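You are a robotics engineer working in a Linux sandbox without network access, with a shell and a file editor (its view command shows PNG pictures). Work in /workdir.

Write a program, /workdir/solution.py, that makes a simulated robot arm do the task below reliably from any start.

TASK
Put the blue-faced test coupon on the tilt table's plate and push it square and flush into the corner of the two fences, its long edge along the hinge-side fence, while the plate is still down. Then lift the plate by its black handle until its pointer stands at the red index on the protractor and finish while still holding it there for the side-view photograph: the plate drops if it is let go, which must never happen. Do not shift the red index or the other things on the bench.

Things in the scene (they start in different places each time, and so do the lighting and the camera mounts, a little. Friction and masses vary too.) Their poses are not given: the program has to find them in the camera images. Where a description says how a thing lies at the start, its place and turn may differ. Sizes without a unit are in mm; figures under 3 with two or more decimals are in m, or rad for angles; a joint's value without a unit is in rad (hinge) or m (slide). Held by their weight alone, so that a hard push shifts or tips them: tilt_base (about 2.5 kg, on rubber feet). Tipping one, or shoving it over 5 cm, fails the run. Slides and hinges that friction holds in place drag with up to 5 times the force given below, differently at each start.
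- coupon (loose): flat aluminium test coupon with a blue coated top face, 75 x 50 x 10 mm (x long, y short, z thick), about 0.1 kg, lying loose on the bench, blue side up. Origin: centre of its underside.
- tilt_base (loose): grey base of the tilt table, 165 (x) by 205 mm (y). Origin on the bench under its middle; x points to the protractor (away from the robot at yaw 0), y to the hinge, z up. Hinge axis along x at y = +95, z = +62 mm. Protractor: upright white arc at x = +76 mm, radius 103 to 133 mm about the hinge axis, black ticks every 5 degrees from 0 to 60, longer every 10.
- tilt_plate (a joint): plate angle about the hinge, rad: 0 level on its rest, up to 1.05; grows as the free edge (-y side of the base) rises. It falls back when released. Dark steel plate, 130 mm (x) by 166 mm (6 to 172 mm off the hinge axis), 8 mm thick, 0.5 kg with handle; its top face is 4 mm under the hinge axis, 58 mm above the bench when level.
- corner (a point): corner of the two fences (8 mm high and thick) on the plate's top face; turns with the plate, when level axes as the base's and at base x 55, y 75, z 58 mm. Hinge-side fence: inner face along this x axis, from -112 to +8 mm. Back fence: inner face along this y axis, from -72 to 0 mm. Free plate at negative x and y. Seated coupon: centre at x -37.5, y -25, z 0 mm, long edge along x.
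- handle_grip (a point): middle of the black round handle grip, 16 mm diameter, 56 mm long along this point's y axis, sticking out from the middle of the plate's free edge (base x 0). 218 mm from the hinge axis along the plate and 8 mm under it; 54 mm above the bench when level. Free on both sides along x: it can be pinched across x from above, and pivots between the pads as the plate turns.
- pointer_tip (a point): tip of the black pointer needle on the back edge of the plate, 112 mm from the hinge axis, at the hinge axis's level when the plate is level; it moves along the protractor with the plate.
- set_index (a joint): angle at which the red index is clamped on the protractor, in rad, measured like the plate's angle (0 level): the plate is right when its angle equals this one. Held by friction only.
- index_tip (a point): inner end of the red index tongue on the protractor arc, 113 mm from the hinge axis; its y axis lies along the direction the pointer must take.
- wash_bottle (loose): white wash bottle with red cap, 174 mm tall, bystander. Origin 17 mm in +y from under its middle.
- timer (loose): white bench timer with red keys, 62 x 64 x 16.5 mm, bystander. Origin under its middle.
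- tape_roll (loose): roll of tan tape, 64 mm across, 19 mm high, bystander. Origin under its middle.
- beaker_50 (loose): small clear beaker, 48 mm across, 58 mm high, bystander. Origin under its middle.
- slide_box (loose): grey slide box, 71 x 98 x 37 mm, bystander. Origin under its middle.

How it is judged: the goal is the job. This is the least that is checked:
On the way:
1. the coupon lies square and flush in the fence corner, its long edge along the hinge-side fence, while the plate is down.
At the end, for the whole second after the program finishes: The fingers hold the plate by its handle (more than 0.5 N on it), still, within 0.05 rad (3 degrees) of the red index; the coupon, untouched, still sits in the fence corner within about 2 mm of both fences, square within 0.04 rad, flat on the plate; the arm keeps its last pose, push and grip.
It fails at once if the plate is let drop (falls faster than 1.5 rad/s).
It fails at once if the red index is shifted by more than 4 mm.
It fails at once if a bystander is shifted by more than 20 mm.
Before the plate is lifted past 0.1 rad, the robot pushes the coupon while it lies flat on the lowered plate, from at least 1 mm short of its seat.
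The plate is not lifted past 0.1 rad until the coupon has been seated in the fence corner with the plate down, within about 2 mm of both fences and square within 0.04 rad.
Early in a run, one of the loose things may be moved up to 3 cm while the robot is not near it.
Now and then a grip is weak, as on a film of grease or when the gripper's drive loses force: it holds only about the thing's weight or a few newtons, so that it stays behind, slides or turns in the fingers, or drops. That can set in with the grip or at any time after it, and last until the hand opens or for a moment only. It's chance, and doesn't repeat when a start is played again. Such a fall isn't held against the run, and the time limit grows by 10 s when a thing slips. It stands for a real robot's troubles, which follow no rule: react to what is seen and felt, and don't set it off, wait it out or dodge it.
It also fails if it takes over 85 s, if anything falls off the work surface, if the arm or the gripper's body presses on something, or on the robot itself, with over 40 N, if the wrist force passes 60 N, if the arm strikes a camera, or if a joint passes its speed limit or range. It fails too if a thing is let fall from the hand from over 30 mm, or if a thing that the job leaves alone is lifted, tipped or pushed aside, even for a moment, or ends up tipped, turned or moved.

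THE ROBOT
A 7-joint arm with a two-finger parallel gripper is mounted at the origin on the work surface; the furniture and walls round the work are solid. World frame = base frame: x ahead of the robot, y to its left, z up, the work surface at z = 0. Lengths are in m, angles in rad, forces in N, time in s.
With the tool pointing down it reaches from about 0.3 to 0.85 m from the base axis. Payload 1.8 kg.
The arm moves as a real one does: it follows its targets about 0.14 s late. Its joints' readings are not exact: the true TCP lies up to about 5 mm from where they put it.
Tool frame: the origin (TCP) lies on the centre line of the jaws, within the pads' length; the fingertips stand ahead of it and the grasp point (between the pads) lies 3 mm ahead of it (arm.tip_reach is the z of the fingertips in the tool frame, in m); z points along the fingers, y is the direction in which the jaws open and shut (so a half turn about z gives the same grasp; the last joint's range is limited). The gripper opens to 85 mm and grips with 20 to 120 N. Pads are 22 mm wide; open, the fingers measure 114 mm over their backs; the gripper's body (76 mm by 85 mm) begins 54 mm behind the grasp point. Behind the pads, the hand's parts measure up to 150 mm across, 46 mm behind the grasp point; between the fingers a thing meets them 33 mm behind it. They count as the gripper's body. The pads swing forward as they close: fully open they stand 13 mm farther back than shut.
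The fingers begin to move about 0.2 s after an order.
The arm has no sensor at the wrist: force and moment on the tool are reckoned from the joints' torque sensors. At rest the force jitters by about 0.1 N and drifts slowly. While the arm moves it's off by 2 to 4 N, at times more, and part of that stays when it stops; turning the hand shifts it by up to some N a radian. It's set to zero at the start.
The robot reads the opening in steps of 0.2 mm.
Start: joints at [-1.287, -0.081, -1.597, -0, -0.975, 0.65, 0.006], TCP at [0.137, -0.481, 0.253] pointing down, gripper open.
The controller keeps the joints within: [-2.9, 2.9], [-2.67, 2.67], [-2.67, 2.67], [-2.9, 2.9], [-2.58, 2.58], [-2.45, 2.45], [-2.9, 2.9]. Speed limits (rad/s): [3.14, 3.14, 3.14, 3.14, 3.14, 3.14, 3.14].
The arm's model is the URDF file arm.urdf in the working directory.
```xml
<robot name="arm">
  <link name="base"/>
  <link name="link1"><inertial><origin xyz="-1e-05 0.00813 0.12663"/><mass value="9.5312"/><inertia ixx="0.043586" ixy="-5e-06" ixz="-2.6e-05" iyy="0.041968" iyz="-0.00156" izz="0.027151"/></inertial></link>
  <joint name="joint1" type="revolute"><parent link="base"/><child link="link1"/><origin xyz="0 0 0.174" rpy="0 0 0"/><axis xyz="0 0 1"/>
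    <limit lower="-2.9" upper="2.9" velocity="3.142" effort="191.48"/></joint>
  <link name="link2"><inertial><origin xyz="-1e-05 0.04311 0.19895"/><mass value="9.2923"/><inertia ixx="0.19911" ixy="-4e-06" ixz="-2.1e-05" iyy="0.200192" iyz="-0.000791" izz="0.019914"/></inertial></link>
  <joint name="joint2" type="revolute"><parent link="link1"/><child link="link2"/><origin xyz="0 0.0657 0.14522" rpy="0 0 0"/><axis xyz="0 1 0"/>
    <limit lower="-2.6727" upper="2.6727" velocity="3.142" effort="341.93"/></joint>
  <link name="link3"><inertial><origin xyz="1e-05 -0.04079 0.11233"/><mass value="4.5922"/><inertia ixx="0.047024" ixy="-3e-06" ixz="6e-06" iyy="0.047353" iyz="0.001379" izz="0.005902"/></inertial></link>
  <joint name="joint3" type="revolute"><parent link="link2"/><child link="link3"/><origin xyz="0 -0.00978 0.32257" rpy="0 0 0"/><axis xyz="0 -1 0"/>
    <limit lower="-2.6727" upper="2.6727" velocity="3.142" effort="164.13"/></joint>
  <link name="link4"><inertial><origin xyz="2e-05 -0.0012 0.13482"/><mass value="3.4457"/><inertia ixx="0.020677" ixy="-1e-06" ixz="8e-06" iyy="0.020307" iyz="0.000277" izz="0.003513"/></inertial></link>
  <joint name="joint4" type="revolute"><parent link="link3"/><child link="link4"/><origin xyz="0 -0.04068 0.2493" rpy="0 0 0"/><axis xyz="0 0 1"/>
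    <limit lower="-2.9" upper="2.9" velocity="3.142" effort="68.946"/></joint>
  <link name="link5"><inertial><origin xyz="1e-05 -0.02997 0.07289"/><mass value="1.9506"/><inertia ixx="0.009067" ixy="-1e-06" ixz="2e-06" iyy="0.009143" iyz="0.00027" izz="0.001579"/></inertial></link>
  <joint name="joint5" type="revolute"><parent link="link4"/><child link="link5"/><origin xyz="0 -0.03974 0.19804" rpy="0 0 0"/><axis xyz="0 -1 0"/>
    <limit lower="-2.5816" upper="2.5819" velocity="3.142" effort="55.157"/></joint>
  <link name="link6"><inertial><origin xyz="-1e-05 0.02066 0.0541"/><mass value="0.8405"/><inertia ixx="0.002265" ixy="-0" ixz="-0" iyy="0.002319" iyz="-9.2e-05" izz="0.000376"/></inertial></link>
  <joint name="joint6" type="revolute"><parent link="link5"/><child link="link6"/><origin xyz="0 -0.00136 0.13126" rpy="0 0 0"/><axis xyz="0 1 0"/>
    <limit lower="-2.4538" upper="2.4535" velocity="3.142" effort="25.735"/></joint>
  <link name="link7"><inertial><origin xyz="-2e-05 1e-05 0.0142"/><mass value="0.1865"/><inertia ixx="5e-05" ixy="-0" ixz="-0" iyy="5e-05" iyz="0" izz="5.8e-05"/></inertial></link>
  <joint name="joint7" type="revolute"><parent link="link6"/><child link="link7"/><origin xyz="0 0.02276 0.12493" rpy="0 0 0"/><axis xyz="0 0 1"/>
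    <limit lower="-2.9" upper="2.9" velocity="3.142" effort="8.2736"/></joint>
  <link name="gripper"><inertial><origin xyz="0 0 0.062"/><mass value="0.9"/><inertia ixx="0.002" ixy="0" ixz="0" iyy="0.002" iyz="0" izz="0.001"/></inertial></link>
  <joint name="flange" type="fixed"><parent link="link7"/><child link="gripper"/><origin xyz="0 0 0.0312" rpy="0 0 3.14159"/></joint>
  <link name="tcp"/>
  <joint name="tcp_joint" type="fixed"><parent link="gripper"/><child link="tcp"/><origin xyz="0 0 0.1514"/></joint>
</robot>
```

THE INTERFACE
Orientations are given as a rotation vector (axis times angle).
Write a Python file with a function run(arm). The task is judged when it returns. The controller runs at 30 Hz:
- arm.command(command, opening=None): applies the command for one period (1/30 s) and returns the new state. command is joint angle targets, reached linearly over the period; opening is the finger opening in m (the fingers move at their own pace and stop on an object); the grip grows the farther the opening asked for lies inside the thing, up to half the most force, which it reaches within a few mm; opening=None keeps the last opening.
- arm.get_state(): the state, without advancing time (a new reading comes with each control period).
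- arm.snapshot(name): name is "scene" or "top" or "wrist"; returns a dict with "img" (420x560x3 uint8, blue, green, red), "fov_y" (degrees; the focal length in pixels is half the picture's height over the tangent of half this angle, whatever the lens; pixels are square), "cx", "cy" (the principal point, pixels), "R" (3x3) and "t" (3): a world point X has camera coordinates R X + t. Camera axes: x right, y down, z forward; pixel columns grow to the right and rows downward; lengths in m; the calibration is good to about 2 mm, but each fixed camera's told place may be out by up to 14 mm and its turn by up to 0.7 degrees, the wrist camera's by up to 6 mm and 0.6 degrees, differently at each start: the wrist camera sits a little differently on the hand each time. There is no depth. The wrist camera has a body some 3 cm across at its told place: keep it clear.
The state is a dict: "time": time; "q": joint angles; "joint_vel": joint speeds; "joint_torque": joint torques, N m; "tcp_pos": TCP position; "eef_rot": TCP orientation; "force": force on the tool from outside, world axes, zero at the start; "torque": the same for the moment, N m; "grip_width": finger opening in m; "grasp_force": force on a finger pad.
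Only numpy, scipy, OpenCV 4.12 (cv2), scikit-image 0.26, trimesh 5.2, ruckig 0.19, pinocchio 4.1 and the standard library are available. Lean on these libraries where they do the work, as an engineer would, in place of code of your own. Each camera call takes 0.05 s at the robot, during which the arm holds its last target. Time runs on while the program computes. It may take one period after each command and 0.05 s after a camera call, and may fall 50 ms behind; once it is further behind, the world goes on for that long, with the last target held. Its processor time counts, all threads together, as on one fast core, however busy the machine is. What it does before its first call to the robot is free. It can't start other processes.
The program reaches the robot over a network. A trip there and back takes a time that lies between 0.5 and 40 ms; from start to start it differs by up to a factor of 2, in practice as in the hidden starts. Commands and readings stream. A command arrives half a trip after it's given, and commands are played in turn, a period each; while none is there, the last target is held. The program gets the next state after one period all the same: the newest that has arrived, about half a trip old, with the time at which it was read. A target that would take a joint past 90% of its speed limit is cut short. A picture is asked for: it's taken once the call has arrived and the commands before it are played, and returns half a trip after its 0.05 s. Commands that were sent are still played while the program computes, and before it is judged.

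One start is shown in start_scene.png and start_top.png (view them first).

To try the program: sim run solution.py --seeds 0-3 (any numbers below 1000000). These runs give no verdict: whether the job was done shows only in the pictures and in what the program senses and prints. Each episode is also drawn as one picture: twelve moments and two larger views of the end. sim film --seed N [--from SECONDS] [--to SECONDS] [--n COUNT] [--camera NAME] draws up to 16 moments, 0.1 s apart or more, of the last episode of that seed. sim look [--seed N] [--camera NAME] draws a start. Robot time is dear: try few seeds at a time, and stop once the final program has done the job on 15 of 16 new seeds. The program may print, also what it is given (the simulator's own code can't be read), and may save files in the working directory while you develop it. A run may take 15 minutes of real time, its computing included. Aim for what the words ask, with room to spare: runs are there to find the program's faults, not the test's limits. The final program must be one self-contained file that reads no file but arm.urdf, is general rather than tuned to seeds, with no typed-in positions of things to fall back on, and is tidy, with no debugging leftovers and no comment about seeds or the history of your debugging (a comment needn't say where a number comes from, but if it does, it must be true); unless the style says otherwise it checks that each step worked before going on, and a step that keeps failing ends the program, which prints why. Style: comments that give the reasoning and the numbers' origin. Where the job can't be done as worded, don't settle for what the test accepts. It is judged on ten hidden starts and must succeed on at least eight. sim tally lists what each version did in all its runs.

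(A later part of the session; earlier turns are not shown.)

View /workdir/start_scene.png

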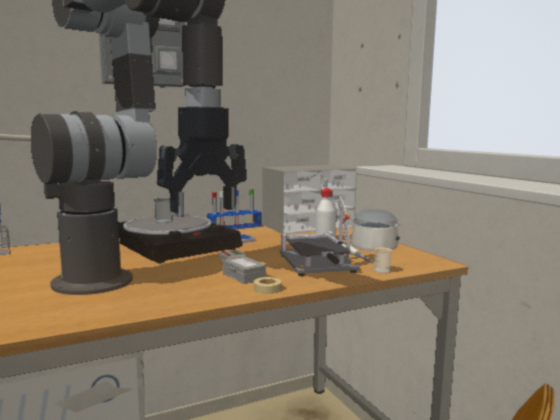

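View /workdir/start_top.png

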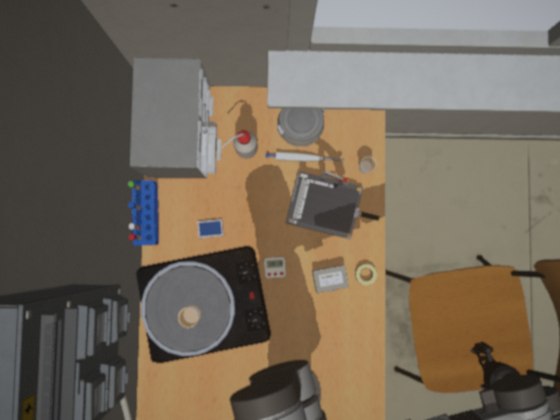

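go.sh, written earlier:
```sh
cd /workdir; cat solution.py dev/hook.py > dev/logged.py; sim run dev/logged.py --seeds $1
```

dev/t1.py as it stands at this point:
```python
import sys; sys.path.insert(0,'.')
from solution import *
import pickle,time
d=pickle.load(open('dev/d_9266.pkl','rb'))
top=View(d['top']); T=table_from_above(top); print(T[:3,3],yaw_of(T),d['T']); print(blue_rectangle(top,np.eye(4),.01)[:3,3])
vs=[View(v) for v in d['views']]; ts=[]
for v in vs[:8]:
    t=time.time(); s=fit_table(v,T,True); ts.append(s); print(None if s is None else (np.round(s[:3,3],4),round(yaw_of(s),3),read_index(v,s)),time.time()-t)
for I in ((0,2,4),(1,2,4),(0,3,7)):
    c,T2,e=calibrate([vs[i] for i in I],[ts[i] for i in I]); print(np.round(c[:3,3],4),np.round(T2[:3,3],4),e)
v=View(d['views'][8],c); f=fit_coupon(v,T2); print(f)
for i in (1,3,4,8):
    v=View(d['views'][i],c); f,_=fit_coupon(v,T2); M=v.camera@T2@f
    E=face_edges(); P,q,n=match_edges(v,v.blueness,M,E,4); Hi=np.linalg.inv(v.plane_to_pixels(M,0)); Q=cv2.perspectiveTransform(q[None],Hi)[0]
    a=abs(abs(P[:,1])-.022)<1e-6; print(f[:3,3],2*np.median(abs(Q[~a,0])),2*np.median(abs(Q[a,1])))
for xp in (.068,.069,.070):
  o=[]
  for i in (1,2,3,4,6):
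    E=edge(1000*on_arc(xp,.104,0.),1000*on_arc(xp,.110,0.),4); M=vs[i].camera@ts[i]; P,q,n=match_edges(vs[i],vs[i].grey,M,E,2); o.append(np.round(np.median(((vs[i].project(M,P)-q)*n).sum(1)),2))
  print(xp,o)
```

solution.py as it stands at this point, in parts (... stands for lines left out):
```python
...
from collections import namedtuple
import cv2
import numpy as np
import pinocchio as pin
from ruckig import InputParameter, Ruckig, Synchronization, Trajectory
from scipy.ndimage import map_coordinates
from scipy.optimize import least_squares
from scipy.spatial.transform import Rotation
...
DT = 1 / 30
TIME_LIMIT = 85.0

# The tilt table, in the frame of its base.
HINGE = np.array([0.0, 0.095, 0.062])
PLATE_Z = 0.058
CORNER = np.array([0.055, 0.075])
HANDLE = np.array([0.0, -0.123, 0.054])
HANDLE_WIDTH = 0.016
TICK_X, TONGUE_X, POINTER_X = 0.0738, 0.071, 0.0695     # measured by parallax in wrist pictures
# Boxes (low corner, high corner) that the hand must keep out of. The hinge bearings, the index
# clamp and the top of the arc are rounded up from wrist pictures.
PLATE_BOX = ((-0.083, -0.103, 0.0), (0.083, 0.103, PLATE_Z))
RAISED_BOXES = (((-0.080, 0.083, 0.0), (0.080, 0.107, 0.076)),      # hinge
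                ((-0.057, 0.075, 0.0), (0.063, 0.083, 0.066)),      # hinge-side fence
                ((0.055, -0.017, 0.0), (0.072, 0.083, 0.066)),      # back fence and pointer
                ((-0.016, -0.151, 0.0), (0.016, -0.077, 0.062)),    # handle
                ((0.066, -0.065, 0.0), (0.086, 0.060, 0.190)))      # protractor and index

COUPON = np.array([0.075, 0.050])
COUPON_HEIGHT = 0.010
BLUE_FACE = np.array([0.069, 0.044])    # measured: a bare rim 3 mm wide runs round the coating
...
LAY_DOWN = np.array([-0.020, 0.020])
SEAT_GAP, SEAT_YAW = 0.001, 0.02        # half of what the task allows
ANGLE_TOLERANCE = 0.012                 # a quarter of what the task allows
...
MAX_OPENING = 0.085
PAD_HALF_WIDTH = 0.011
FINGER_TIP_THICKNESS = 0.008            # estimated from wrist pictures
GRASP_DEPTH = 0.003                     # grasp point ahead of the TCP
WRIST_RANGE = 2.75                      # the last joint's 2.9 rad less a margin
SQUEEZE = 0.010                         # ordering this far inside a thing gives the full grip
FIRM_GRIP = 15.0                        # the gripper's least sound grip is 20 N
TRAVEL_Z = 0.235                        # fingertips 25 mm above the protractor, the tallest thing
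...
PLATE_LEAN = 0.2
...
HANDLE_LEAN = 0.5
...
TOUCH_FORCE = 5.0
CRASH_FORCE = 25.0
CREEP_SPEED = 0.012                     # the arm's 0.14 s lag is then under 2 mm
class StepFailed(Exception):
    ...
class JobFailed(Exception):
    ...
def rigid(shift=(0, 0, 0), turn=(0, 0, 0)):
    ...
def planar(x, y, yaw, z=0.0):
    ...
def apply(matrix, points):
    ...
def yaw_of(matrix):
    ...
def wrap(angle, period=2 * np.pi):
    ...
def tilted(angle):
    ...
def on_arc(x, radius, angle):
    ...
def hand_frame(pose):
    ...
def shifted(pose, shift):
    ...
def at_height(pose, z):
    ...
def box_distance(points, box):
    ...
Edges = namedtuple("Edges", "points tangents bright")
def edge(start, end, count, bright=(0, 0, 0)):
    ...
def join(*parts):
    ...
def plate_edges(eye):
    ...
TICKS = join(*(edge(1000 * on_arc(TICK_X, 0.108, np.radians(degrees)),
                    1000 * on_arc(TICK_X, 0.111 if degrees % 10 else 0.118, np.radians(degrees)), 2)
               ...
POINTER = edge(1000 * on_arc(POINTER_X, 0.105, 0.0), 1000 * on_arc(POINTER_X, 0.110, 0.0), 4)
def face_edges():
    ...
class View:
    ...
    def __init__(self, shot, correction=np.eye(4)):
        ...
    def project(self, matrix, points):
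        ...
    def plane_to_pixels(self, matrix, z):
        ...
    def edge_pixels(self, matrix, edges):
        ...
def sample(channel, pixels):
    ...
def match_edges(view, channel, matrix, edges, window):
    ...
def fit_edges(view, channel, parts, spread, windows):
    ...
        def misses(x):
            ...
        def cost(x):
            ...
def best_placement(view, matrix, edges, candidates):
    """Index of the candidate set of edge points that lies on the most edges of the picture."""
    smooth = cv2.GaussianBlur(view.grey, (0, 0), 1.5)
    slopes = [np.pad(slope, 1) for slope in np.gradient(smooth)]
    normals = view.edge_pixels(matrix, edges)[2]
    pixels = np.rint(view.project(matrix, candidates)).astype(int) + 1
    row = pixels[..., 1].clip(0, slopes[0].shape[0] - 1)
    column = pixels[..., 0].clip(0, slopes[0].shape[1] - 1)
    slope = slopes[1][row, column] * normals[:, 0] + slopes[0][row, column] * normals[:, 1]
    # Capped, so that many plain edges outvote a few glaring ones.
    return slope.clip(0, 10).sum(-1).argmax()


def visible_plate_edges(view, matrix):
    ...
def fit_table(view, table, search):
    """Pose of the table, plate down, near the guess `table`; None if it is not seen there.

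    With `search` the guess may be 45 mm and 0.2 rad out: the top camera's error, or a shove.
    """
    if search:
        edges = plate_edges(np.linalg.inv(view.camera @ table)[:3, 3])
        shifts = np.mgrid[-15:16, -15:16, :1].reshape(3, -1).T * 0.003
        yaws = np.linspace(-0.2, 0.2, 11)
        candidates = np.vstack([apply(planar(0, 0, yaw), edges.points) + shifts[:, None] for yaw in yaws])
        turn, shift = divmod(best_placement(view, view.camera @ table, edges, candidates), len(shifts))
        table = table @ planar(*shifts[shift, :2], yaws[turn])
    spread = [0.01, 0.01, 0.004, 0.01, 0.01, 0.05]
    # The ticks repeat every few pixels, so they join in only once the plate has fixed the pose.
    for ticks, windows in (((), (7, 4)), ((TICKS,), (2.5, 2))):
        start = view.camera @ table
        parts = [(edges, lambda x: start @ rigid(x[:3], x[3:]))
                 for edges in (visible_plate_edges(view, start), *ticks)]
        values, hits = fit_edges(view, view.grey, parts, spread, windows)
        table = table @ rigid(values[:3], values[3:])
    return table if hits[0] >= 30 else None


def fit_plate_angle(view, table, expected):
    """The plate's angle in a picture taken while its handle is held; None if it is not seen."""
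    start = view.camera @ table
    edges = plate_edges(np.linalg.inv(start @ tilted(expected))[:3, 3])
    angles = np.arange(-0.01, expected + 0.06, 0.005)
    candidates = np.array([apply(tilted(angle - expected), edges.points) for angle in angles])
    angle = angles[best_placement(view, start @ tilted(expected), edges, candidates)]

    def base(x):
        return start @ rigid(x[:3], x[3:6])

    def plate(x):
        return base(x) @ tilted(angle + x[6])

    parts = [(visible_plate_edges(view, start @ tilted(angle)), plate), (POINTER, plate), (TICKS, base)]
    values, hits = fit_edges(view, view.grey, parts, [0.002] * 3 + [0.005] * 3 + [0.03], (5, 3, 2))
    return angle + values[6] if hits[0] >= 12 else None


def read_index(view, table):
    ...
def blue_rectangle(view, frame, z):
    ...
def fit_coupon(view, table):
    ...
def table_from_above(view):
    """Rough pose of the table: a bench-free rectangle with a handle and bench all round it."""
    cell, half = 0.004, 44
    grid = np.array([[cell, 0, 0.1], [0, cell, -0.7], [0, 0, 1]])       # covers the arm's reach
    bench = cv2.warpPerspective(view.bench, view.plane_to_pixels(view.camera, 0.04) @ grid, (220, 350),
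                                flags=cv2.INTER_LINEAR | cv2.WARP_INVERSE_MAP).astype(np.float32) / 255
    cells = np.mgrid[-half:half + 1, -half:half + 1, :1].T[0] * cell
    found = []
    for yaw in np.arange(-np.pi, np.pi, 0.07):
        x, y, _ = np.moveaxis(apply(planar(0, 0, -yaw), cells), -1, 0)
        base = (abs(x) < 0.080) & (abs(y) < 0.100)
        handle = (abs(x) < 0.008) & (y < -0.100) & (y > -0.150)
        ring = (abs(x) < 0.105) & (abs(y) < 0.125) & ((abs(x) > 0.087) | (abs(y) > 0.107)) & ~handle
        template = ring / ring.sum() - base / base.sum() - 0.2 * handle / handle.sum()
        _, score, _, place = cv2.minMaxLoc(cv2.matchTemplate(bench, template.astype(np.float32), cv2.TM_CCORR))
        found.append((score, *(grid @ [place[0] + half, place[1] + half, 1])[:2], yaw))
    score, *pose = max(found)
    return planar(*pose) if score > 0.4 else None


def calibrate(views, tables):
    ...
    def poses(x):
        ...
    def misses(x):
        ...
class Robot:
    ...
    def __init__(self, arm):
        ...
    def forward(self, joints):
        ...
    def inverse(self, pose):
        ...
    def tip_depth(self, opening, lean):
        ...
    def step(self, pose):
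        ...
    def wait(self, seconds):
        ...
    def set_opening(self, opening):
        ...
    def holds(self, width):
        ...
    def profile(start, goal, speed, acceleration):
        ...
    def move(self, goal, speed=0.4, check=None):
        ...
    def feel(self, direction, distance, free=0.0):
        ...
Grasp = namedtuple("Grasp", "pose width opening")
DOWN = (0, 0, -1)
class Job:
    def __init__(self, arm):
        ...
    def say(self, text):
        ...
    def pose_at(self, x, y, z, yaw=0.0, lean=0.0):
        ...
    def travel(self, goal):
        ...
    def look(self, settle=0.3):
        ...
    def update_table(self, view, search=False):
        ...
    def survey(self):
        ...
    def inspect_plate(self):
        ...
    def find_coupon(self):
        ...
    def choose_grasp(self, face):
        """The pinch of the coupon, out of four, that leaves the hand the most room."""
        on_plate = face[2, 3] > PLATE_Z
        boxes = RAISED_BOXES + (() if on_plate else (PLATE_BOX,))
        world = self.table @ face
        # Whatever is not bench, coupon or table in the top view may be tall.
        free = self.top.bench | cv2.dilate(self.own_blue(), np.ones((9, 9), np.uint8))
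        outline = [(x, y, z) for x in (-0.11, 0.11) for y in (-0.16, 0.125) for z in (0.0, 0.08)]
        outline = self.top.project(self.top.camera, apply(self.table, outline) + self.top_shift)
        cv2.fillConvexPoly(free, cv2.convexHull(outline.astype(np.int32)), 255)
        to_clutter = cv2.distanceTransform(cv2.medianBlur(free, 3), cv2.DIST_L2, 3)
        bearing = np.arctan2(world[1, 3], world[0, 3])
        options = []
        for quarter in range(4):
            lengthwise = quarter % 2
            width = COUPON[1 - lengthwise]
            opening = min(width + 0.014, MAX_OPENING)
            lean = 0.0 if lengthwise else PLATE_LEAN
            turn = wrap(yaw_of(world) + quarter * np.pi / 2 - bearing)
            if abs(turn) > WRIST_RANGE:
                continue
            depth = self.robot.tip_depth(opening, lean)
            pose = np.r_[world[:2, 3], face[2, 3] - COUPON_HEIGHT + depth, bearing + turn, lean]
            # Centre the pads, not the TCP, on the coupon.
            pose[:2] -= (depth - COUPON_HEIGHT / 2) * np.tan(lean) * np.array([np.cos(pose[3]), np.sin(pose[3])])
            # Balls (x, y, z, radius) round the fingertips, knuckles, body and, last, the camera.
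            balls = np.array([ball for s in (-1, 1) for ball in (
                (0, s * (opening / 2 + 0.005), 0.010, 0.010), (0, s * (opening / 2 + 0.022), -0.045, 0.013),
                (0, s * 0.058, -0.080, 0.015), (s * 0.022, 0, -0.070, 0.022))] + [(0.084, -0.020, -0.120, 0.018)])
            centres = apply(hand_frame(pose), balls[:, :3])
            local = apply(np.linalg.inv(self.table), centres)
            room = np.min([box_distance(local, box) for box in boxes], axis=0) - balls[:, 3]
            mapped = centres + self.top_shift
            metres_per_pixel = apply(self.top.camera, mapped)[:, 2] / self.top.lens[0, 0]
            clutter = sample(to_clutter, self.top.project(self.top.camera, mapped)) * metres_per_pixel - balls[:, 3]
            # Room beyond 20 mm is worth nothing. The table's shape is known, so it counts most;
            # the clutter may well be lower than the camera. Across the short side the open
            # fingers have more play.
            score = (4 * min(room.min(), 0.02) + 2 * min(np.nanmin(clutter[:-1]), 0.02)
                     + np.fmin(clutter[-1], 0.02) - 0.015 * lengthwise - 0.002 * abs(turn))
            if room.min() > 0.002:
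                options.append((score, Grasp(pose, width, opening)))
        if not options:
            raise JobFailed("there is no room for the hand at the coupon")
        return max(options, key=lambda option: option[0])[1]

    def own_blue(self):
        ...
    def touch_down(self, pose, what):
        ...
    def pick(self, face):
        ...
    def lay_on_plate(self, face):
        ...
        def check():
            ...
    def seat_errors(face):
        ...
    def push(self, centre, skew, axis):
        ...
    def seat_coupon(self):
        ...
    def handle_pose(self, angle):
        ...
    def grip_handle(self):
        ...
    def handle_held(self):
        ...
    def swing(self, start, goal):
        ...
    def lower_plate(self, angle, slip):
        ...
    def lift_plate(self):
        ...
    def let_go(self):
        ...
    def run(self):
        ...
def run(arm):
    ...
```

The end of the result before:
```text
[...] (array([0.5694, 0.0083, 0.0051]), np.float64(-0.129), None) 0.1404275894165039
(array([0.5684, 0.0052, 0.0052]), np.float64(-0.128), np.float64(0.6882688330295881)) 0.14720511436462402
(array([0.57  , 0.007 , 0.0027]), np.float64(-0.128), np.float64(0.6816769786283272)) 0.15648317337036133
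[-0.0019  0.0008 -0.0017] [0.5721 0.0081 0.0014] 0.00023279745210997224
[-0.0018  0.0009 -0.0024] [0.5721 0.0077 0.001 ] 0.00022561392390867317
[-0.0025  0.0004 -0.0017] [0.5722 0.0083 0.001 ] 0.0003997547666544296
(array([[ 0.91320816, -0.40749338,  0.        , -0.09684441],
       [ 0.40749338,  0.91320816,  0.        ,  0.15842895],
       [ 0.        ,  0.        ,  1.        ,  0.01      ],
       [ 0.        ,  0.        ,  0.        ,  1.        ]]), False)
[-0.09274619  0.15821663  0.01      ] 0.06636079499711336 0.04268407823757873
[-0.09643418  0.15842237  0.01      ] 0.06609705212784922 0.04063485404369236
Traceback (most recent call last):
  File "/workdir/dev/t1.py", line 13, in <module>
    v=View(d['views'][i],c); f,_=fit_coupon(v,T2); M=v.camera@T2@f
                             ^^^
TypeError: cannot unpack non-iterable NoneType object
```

```bash
cd /workdir; sed -i 's/for i in (1,3,4,8):/for i in (0,3,8):/' dev/t1.py; sed -i 's/^BLUE_FACE.*/BLUE_FACE = np.array([0.067, 0.042])    # measured: a bare rim 4 mm wide runs round the coating/' solution.py; sed -i 's/-.022)/-.021)/' dev/t1.py; python dev/t1.py | tail -11
```

```text
[-0.0025  0.0004 -0.0017] [0.5722 0.0083 0.001 ] 0.0003997547666544296
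(array([[ 0.91354502, -0.40673762,  0.        , -0.09528606],
       [ 0.40673762,  0.91354502,  0.        ,  0.15773258],
       [ 0.        ,  0.        ,  1.        ,  0.01      ],
       [ 0.        ,  0.        ,  0.        ,  1.        ]]), True)
[-0.08202332  0.16826078  0.01      ] 0.06578249997681707 0.04092365727611723
[-0.0949343   0.15772813  0.01      ] 0.06614434356667838 0.04088360012919649
[-0.09528606  0.15773258  0.01      ] 0.06608287562676832 0.04092252056900733
0.068 [np.float64(-1.42), np.float64(-0.96), np.float64(-1.81), np.float64(-1.54), np.float64(-1.3)]
0.069 [np.float64(-0.53), np.float64(-0.05), np.float64(-0.46), np.float64(-0.49), np.float64(-0.12)]
0.07 [np.float64(0.29), np.float64(0.89), np.float64(0.81), np.float64(0.55), np.float64(1.46)]
```

```bash
cd /workdir; sed -i 's/^BLUE_FACE.*/BLUE_FACE = np.array([0.0662, 0.041])   # measured: a bare rim 4.5 mm wide runs round the coating/' solution.py; cat > dev/t2.py <<'E'
s=open('dev/t1.py').read(); exec(s[:s.index("v=View(d['views'][8]")])
ims=[]
for v in [top]+[View(d['views'][i],c) for i in (0,1,2,3,4,5,8)]:
    g=np.array([[.001,0,-.2],[0,.001,-.05],[0,0,1]])
    im=cv2.warpPerspective(v.image,v.plane_to_pixels(v.camera@(T if v is top else T2),.01)@g,(400,300),flags=cv2.INTER_LINEAR|cv2.WARP_INVERSE_MAP)
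    cv2.circle(im,(105,208),3,(0,0,255),-1); ims.append(im)
cv2.imwrite('m.png',np.vstack([np.hstack(ims[:4]),np.hstack(ims[4:])]))
E
python dev/t2.py | head -5
```

View /workdir/m.png

```text
[0.584 0.016 0.   ] -0.1315926535898 (0.8688861131668091, 0.582, 0.018000000000000016, np.float64(-0.1315926535898))
[0.51818419 0.17954826 0.01      ]
(array([0.5742, 0.0093, 0.005 ]), np.float64(-0.128), np.float64(0.6785343367248367)) 2.325319766998291
(array([0.5726, 0.0081, 0.0062]), np.float64(-0.127), np.float64(0.6785344413173308)) 0.4630885124206543
(array([0.57  , 0.0101, 0.0023]), np.float64(-0.131), np.float64(0.6836768846094815)) 0.15324044227600098
```

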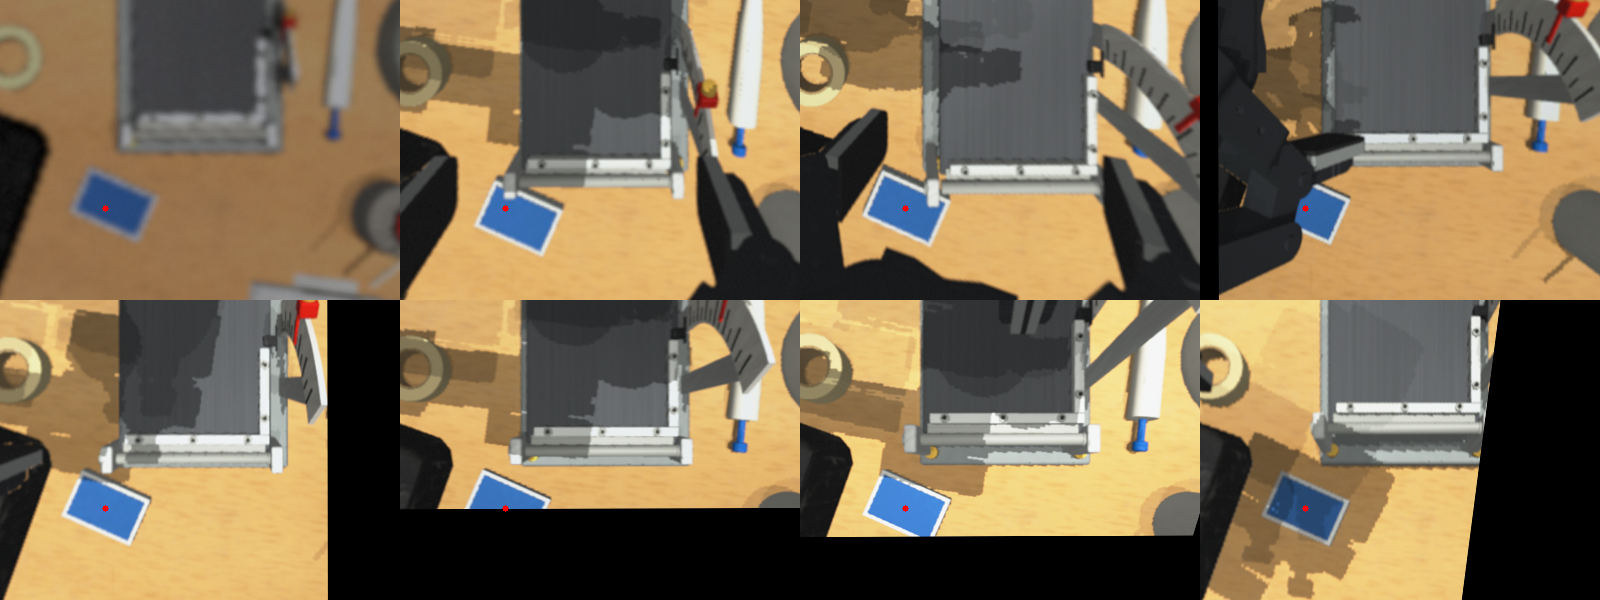

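```bash
cd /workdir; python - <<'E'
s=open('solution.py').read()
s=s.replace('''# Boxes (low corner, high corner) that the hand must keep out of. The hinge bearings, the index
# clamp and the top of the arc are rounded up from wrist pictures.
PLATE_BOX = ((-0.083, -0.103, 0.0), (0.083, 0.103, PLATE_Z))''','''# Boxes (low corner, high corner) that the hand must keep out of. The hinge bearings, the index
# clamp and the top of the arc are rounded up from wrist pictures, which also show the base's
# middle 12 mm nearer the hinge than the origin.
BASE_MIDDLE_Y = 0.012
PLATE_BOX = ((-0.083, -0.091, 0.0), (0.083, 0.115, PLATE_Z))''')
s=s.replace('''        base = (abs(x) < 0.080) & (abs(y) < 0.100)
        handle = (abs(x) < 0.008) & (y < -0.100) & (y > -0.150)
''','''        handle = (abs(x) < 0.008) & (y < -0.095) & (y > -0.150)
        y = y - BASE_MIDDLE_Y
        base = (abs(x) < 0.080) & (abs(y) < 0.100)
''')
s=s.replace("for y in (-0.16, 0.125)","for y in (-0.16, 0.135)")
s=s.replace('''    pixels = np.rint(view.project(matrix, candidates)).astype(int) + 1
    row = pixels[..., 1].clip(0, slopes[0].shape[0] - 1)
    column = pixels[..., 0].clip(0, slopes[0].shape[1] - 1)
    slope = slopes[1][row, column] * normals[:, 0] + slopes[0][row, column] * normals[:, 1]
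    # Capped, so that many plain edges outvote a few glaring ones.
    return slope.clip(0, 10).sum(-1).argmax()
''','''    scores = []
    for points in candidates:
        pixels = np.rint(view.project(matrix, points)).astype(int) + 1
        row = pixels[..., 1].clip(0, slopes[0].shape[0] - 1)
        column = pixels[..., 0].clip(0, slopes[0].shape[1] - 1)
        slope = slopes[1][row, column] * normals[:, 0] + slopes[0][row, column] * normals[:, 1]
        # Capped, so that many plain edges outvote a few glaring ones.
        scores.append(slope.clip(0, 10).sum(-1))
    return np.argmax(scores)
''')
s=s.replace('''"""Index of the candidate set of edge points that lies on the most edges of the picture."""''','''"""Flat index of the placement of the edge points that lies on the most edges of the picture.

    Each item of `candidates` is one placement or a batch of them.
    """''')
s=s.replace("candidates = np.vstack([apply(planar(0, 0, yaw), edges.points) + shifts[:, None] for yaw in yaws])","candidates = (apply(planar(0, 0, yaw), edges.points) + shifts[:, None] for yaw in yaws)")
s=s.replace("candidates = np.array([apply(tilted(angle - expected), edges.points) for angle in angles])","candidates = (apply(tilted(angle - expected), edges.points) for angle in angles)")
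s=s.replace("0.071, 0.0695","0.071, 0.0693")
open('solution.py','w').write(s)
E
python dev/t1.py | head -6; bash dev/go.sh 7
```

```text
[0.58  0.004 0.   ] -0.1315926535898 (0.8688861131668091, 0.582, 0.018000000000000016, np.float64(-0.1315926535898))
[0.51818419 0.17954826 0.01      ]
(array([0.5742, 0.0093, 0.005 ]), np.float64(-0.128), np.float64(0.6785749731290796)) 0.2260911464691162
(array([0.5726, 0.0081, 0.0062]), np.float64(-0.127), np.float64(0.6785424156435412)) 0.12128114700317383
(array([0.5699, 0.0101, 0.0023]), np.float64(-0.131), np.float64(0.6836478875683155)) 0.09784245491027832
(array([0.5707, 0.0112, 0.0016]), np.float64(-0.131), np.float64(0.6843543512816712)) 0.09884333610534668
seed 7: ran (46.77 s, 0.22 s of it while the program computed)
  peaks (forces smoothed over 0.04 s; joint_speed as a share of its limit): {'wrist_N': 14.41, 'joint_speed': 0.81}
  printed:
      5.5 s  index at 0.683 rad (views: [0.679 0.683 0.683]); views agree to 0.3 mm
     11.7 s  starting over: a finger came down on top of something
     19.9 s  starting over: a finger came down on top of something
     28.1 s  starting over: a finger came down on top of something
     36.3 s  starting over: a finger came down on top of something
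     44.5 s  starting over: a finger came down on top of something
    Traceback (most recent call last):
      File "/workdir/dev/logged.py", line 961, in run
        JOB.append(Job(L)); JOB[0].run()
                            ~~~~~~~~~~^^
      File "/workdir/dev/logged.py", line 937, in run
        raise JobFailed("too many steps failed")
    program.JobFailed: too many steps failed
    
    dev/run_6827.pkl corr [-1.7  1.6 -3.2] tab [0.572  0.0079 0.0007] -0.129 herr 0.0
seed 7 drawn, picture: /workdir/pics/film_3_7.png
1 run
numpy/_core/fromnumeric.py:3860: RuntimeWarning: Mean of empty slice.
  return _methods._mean(a, axis=axis, dtype=dtype,
numpy/_core/_methods.py:144: RuntimeWarning: invalid value encountered in scalar divide
  ret = ret.dtype.type(ret / rcount)
```

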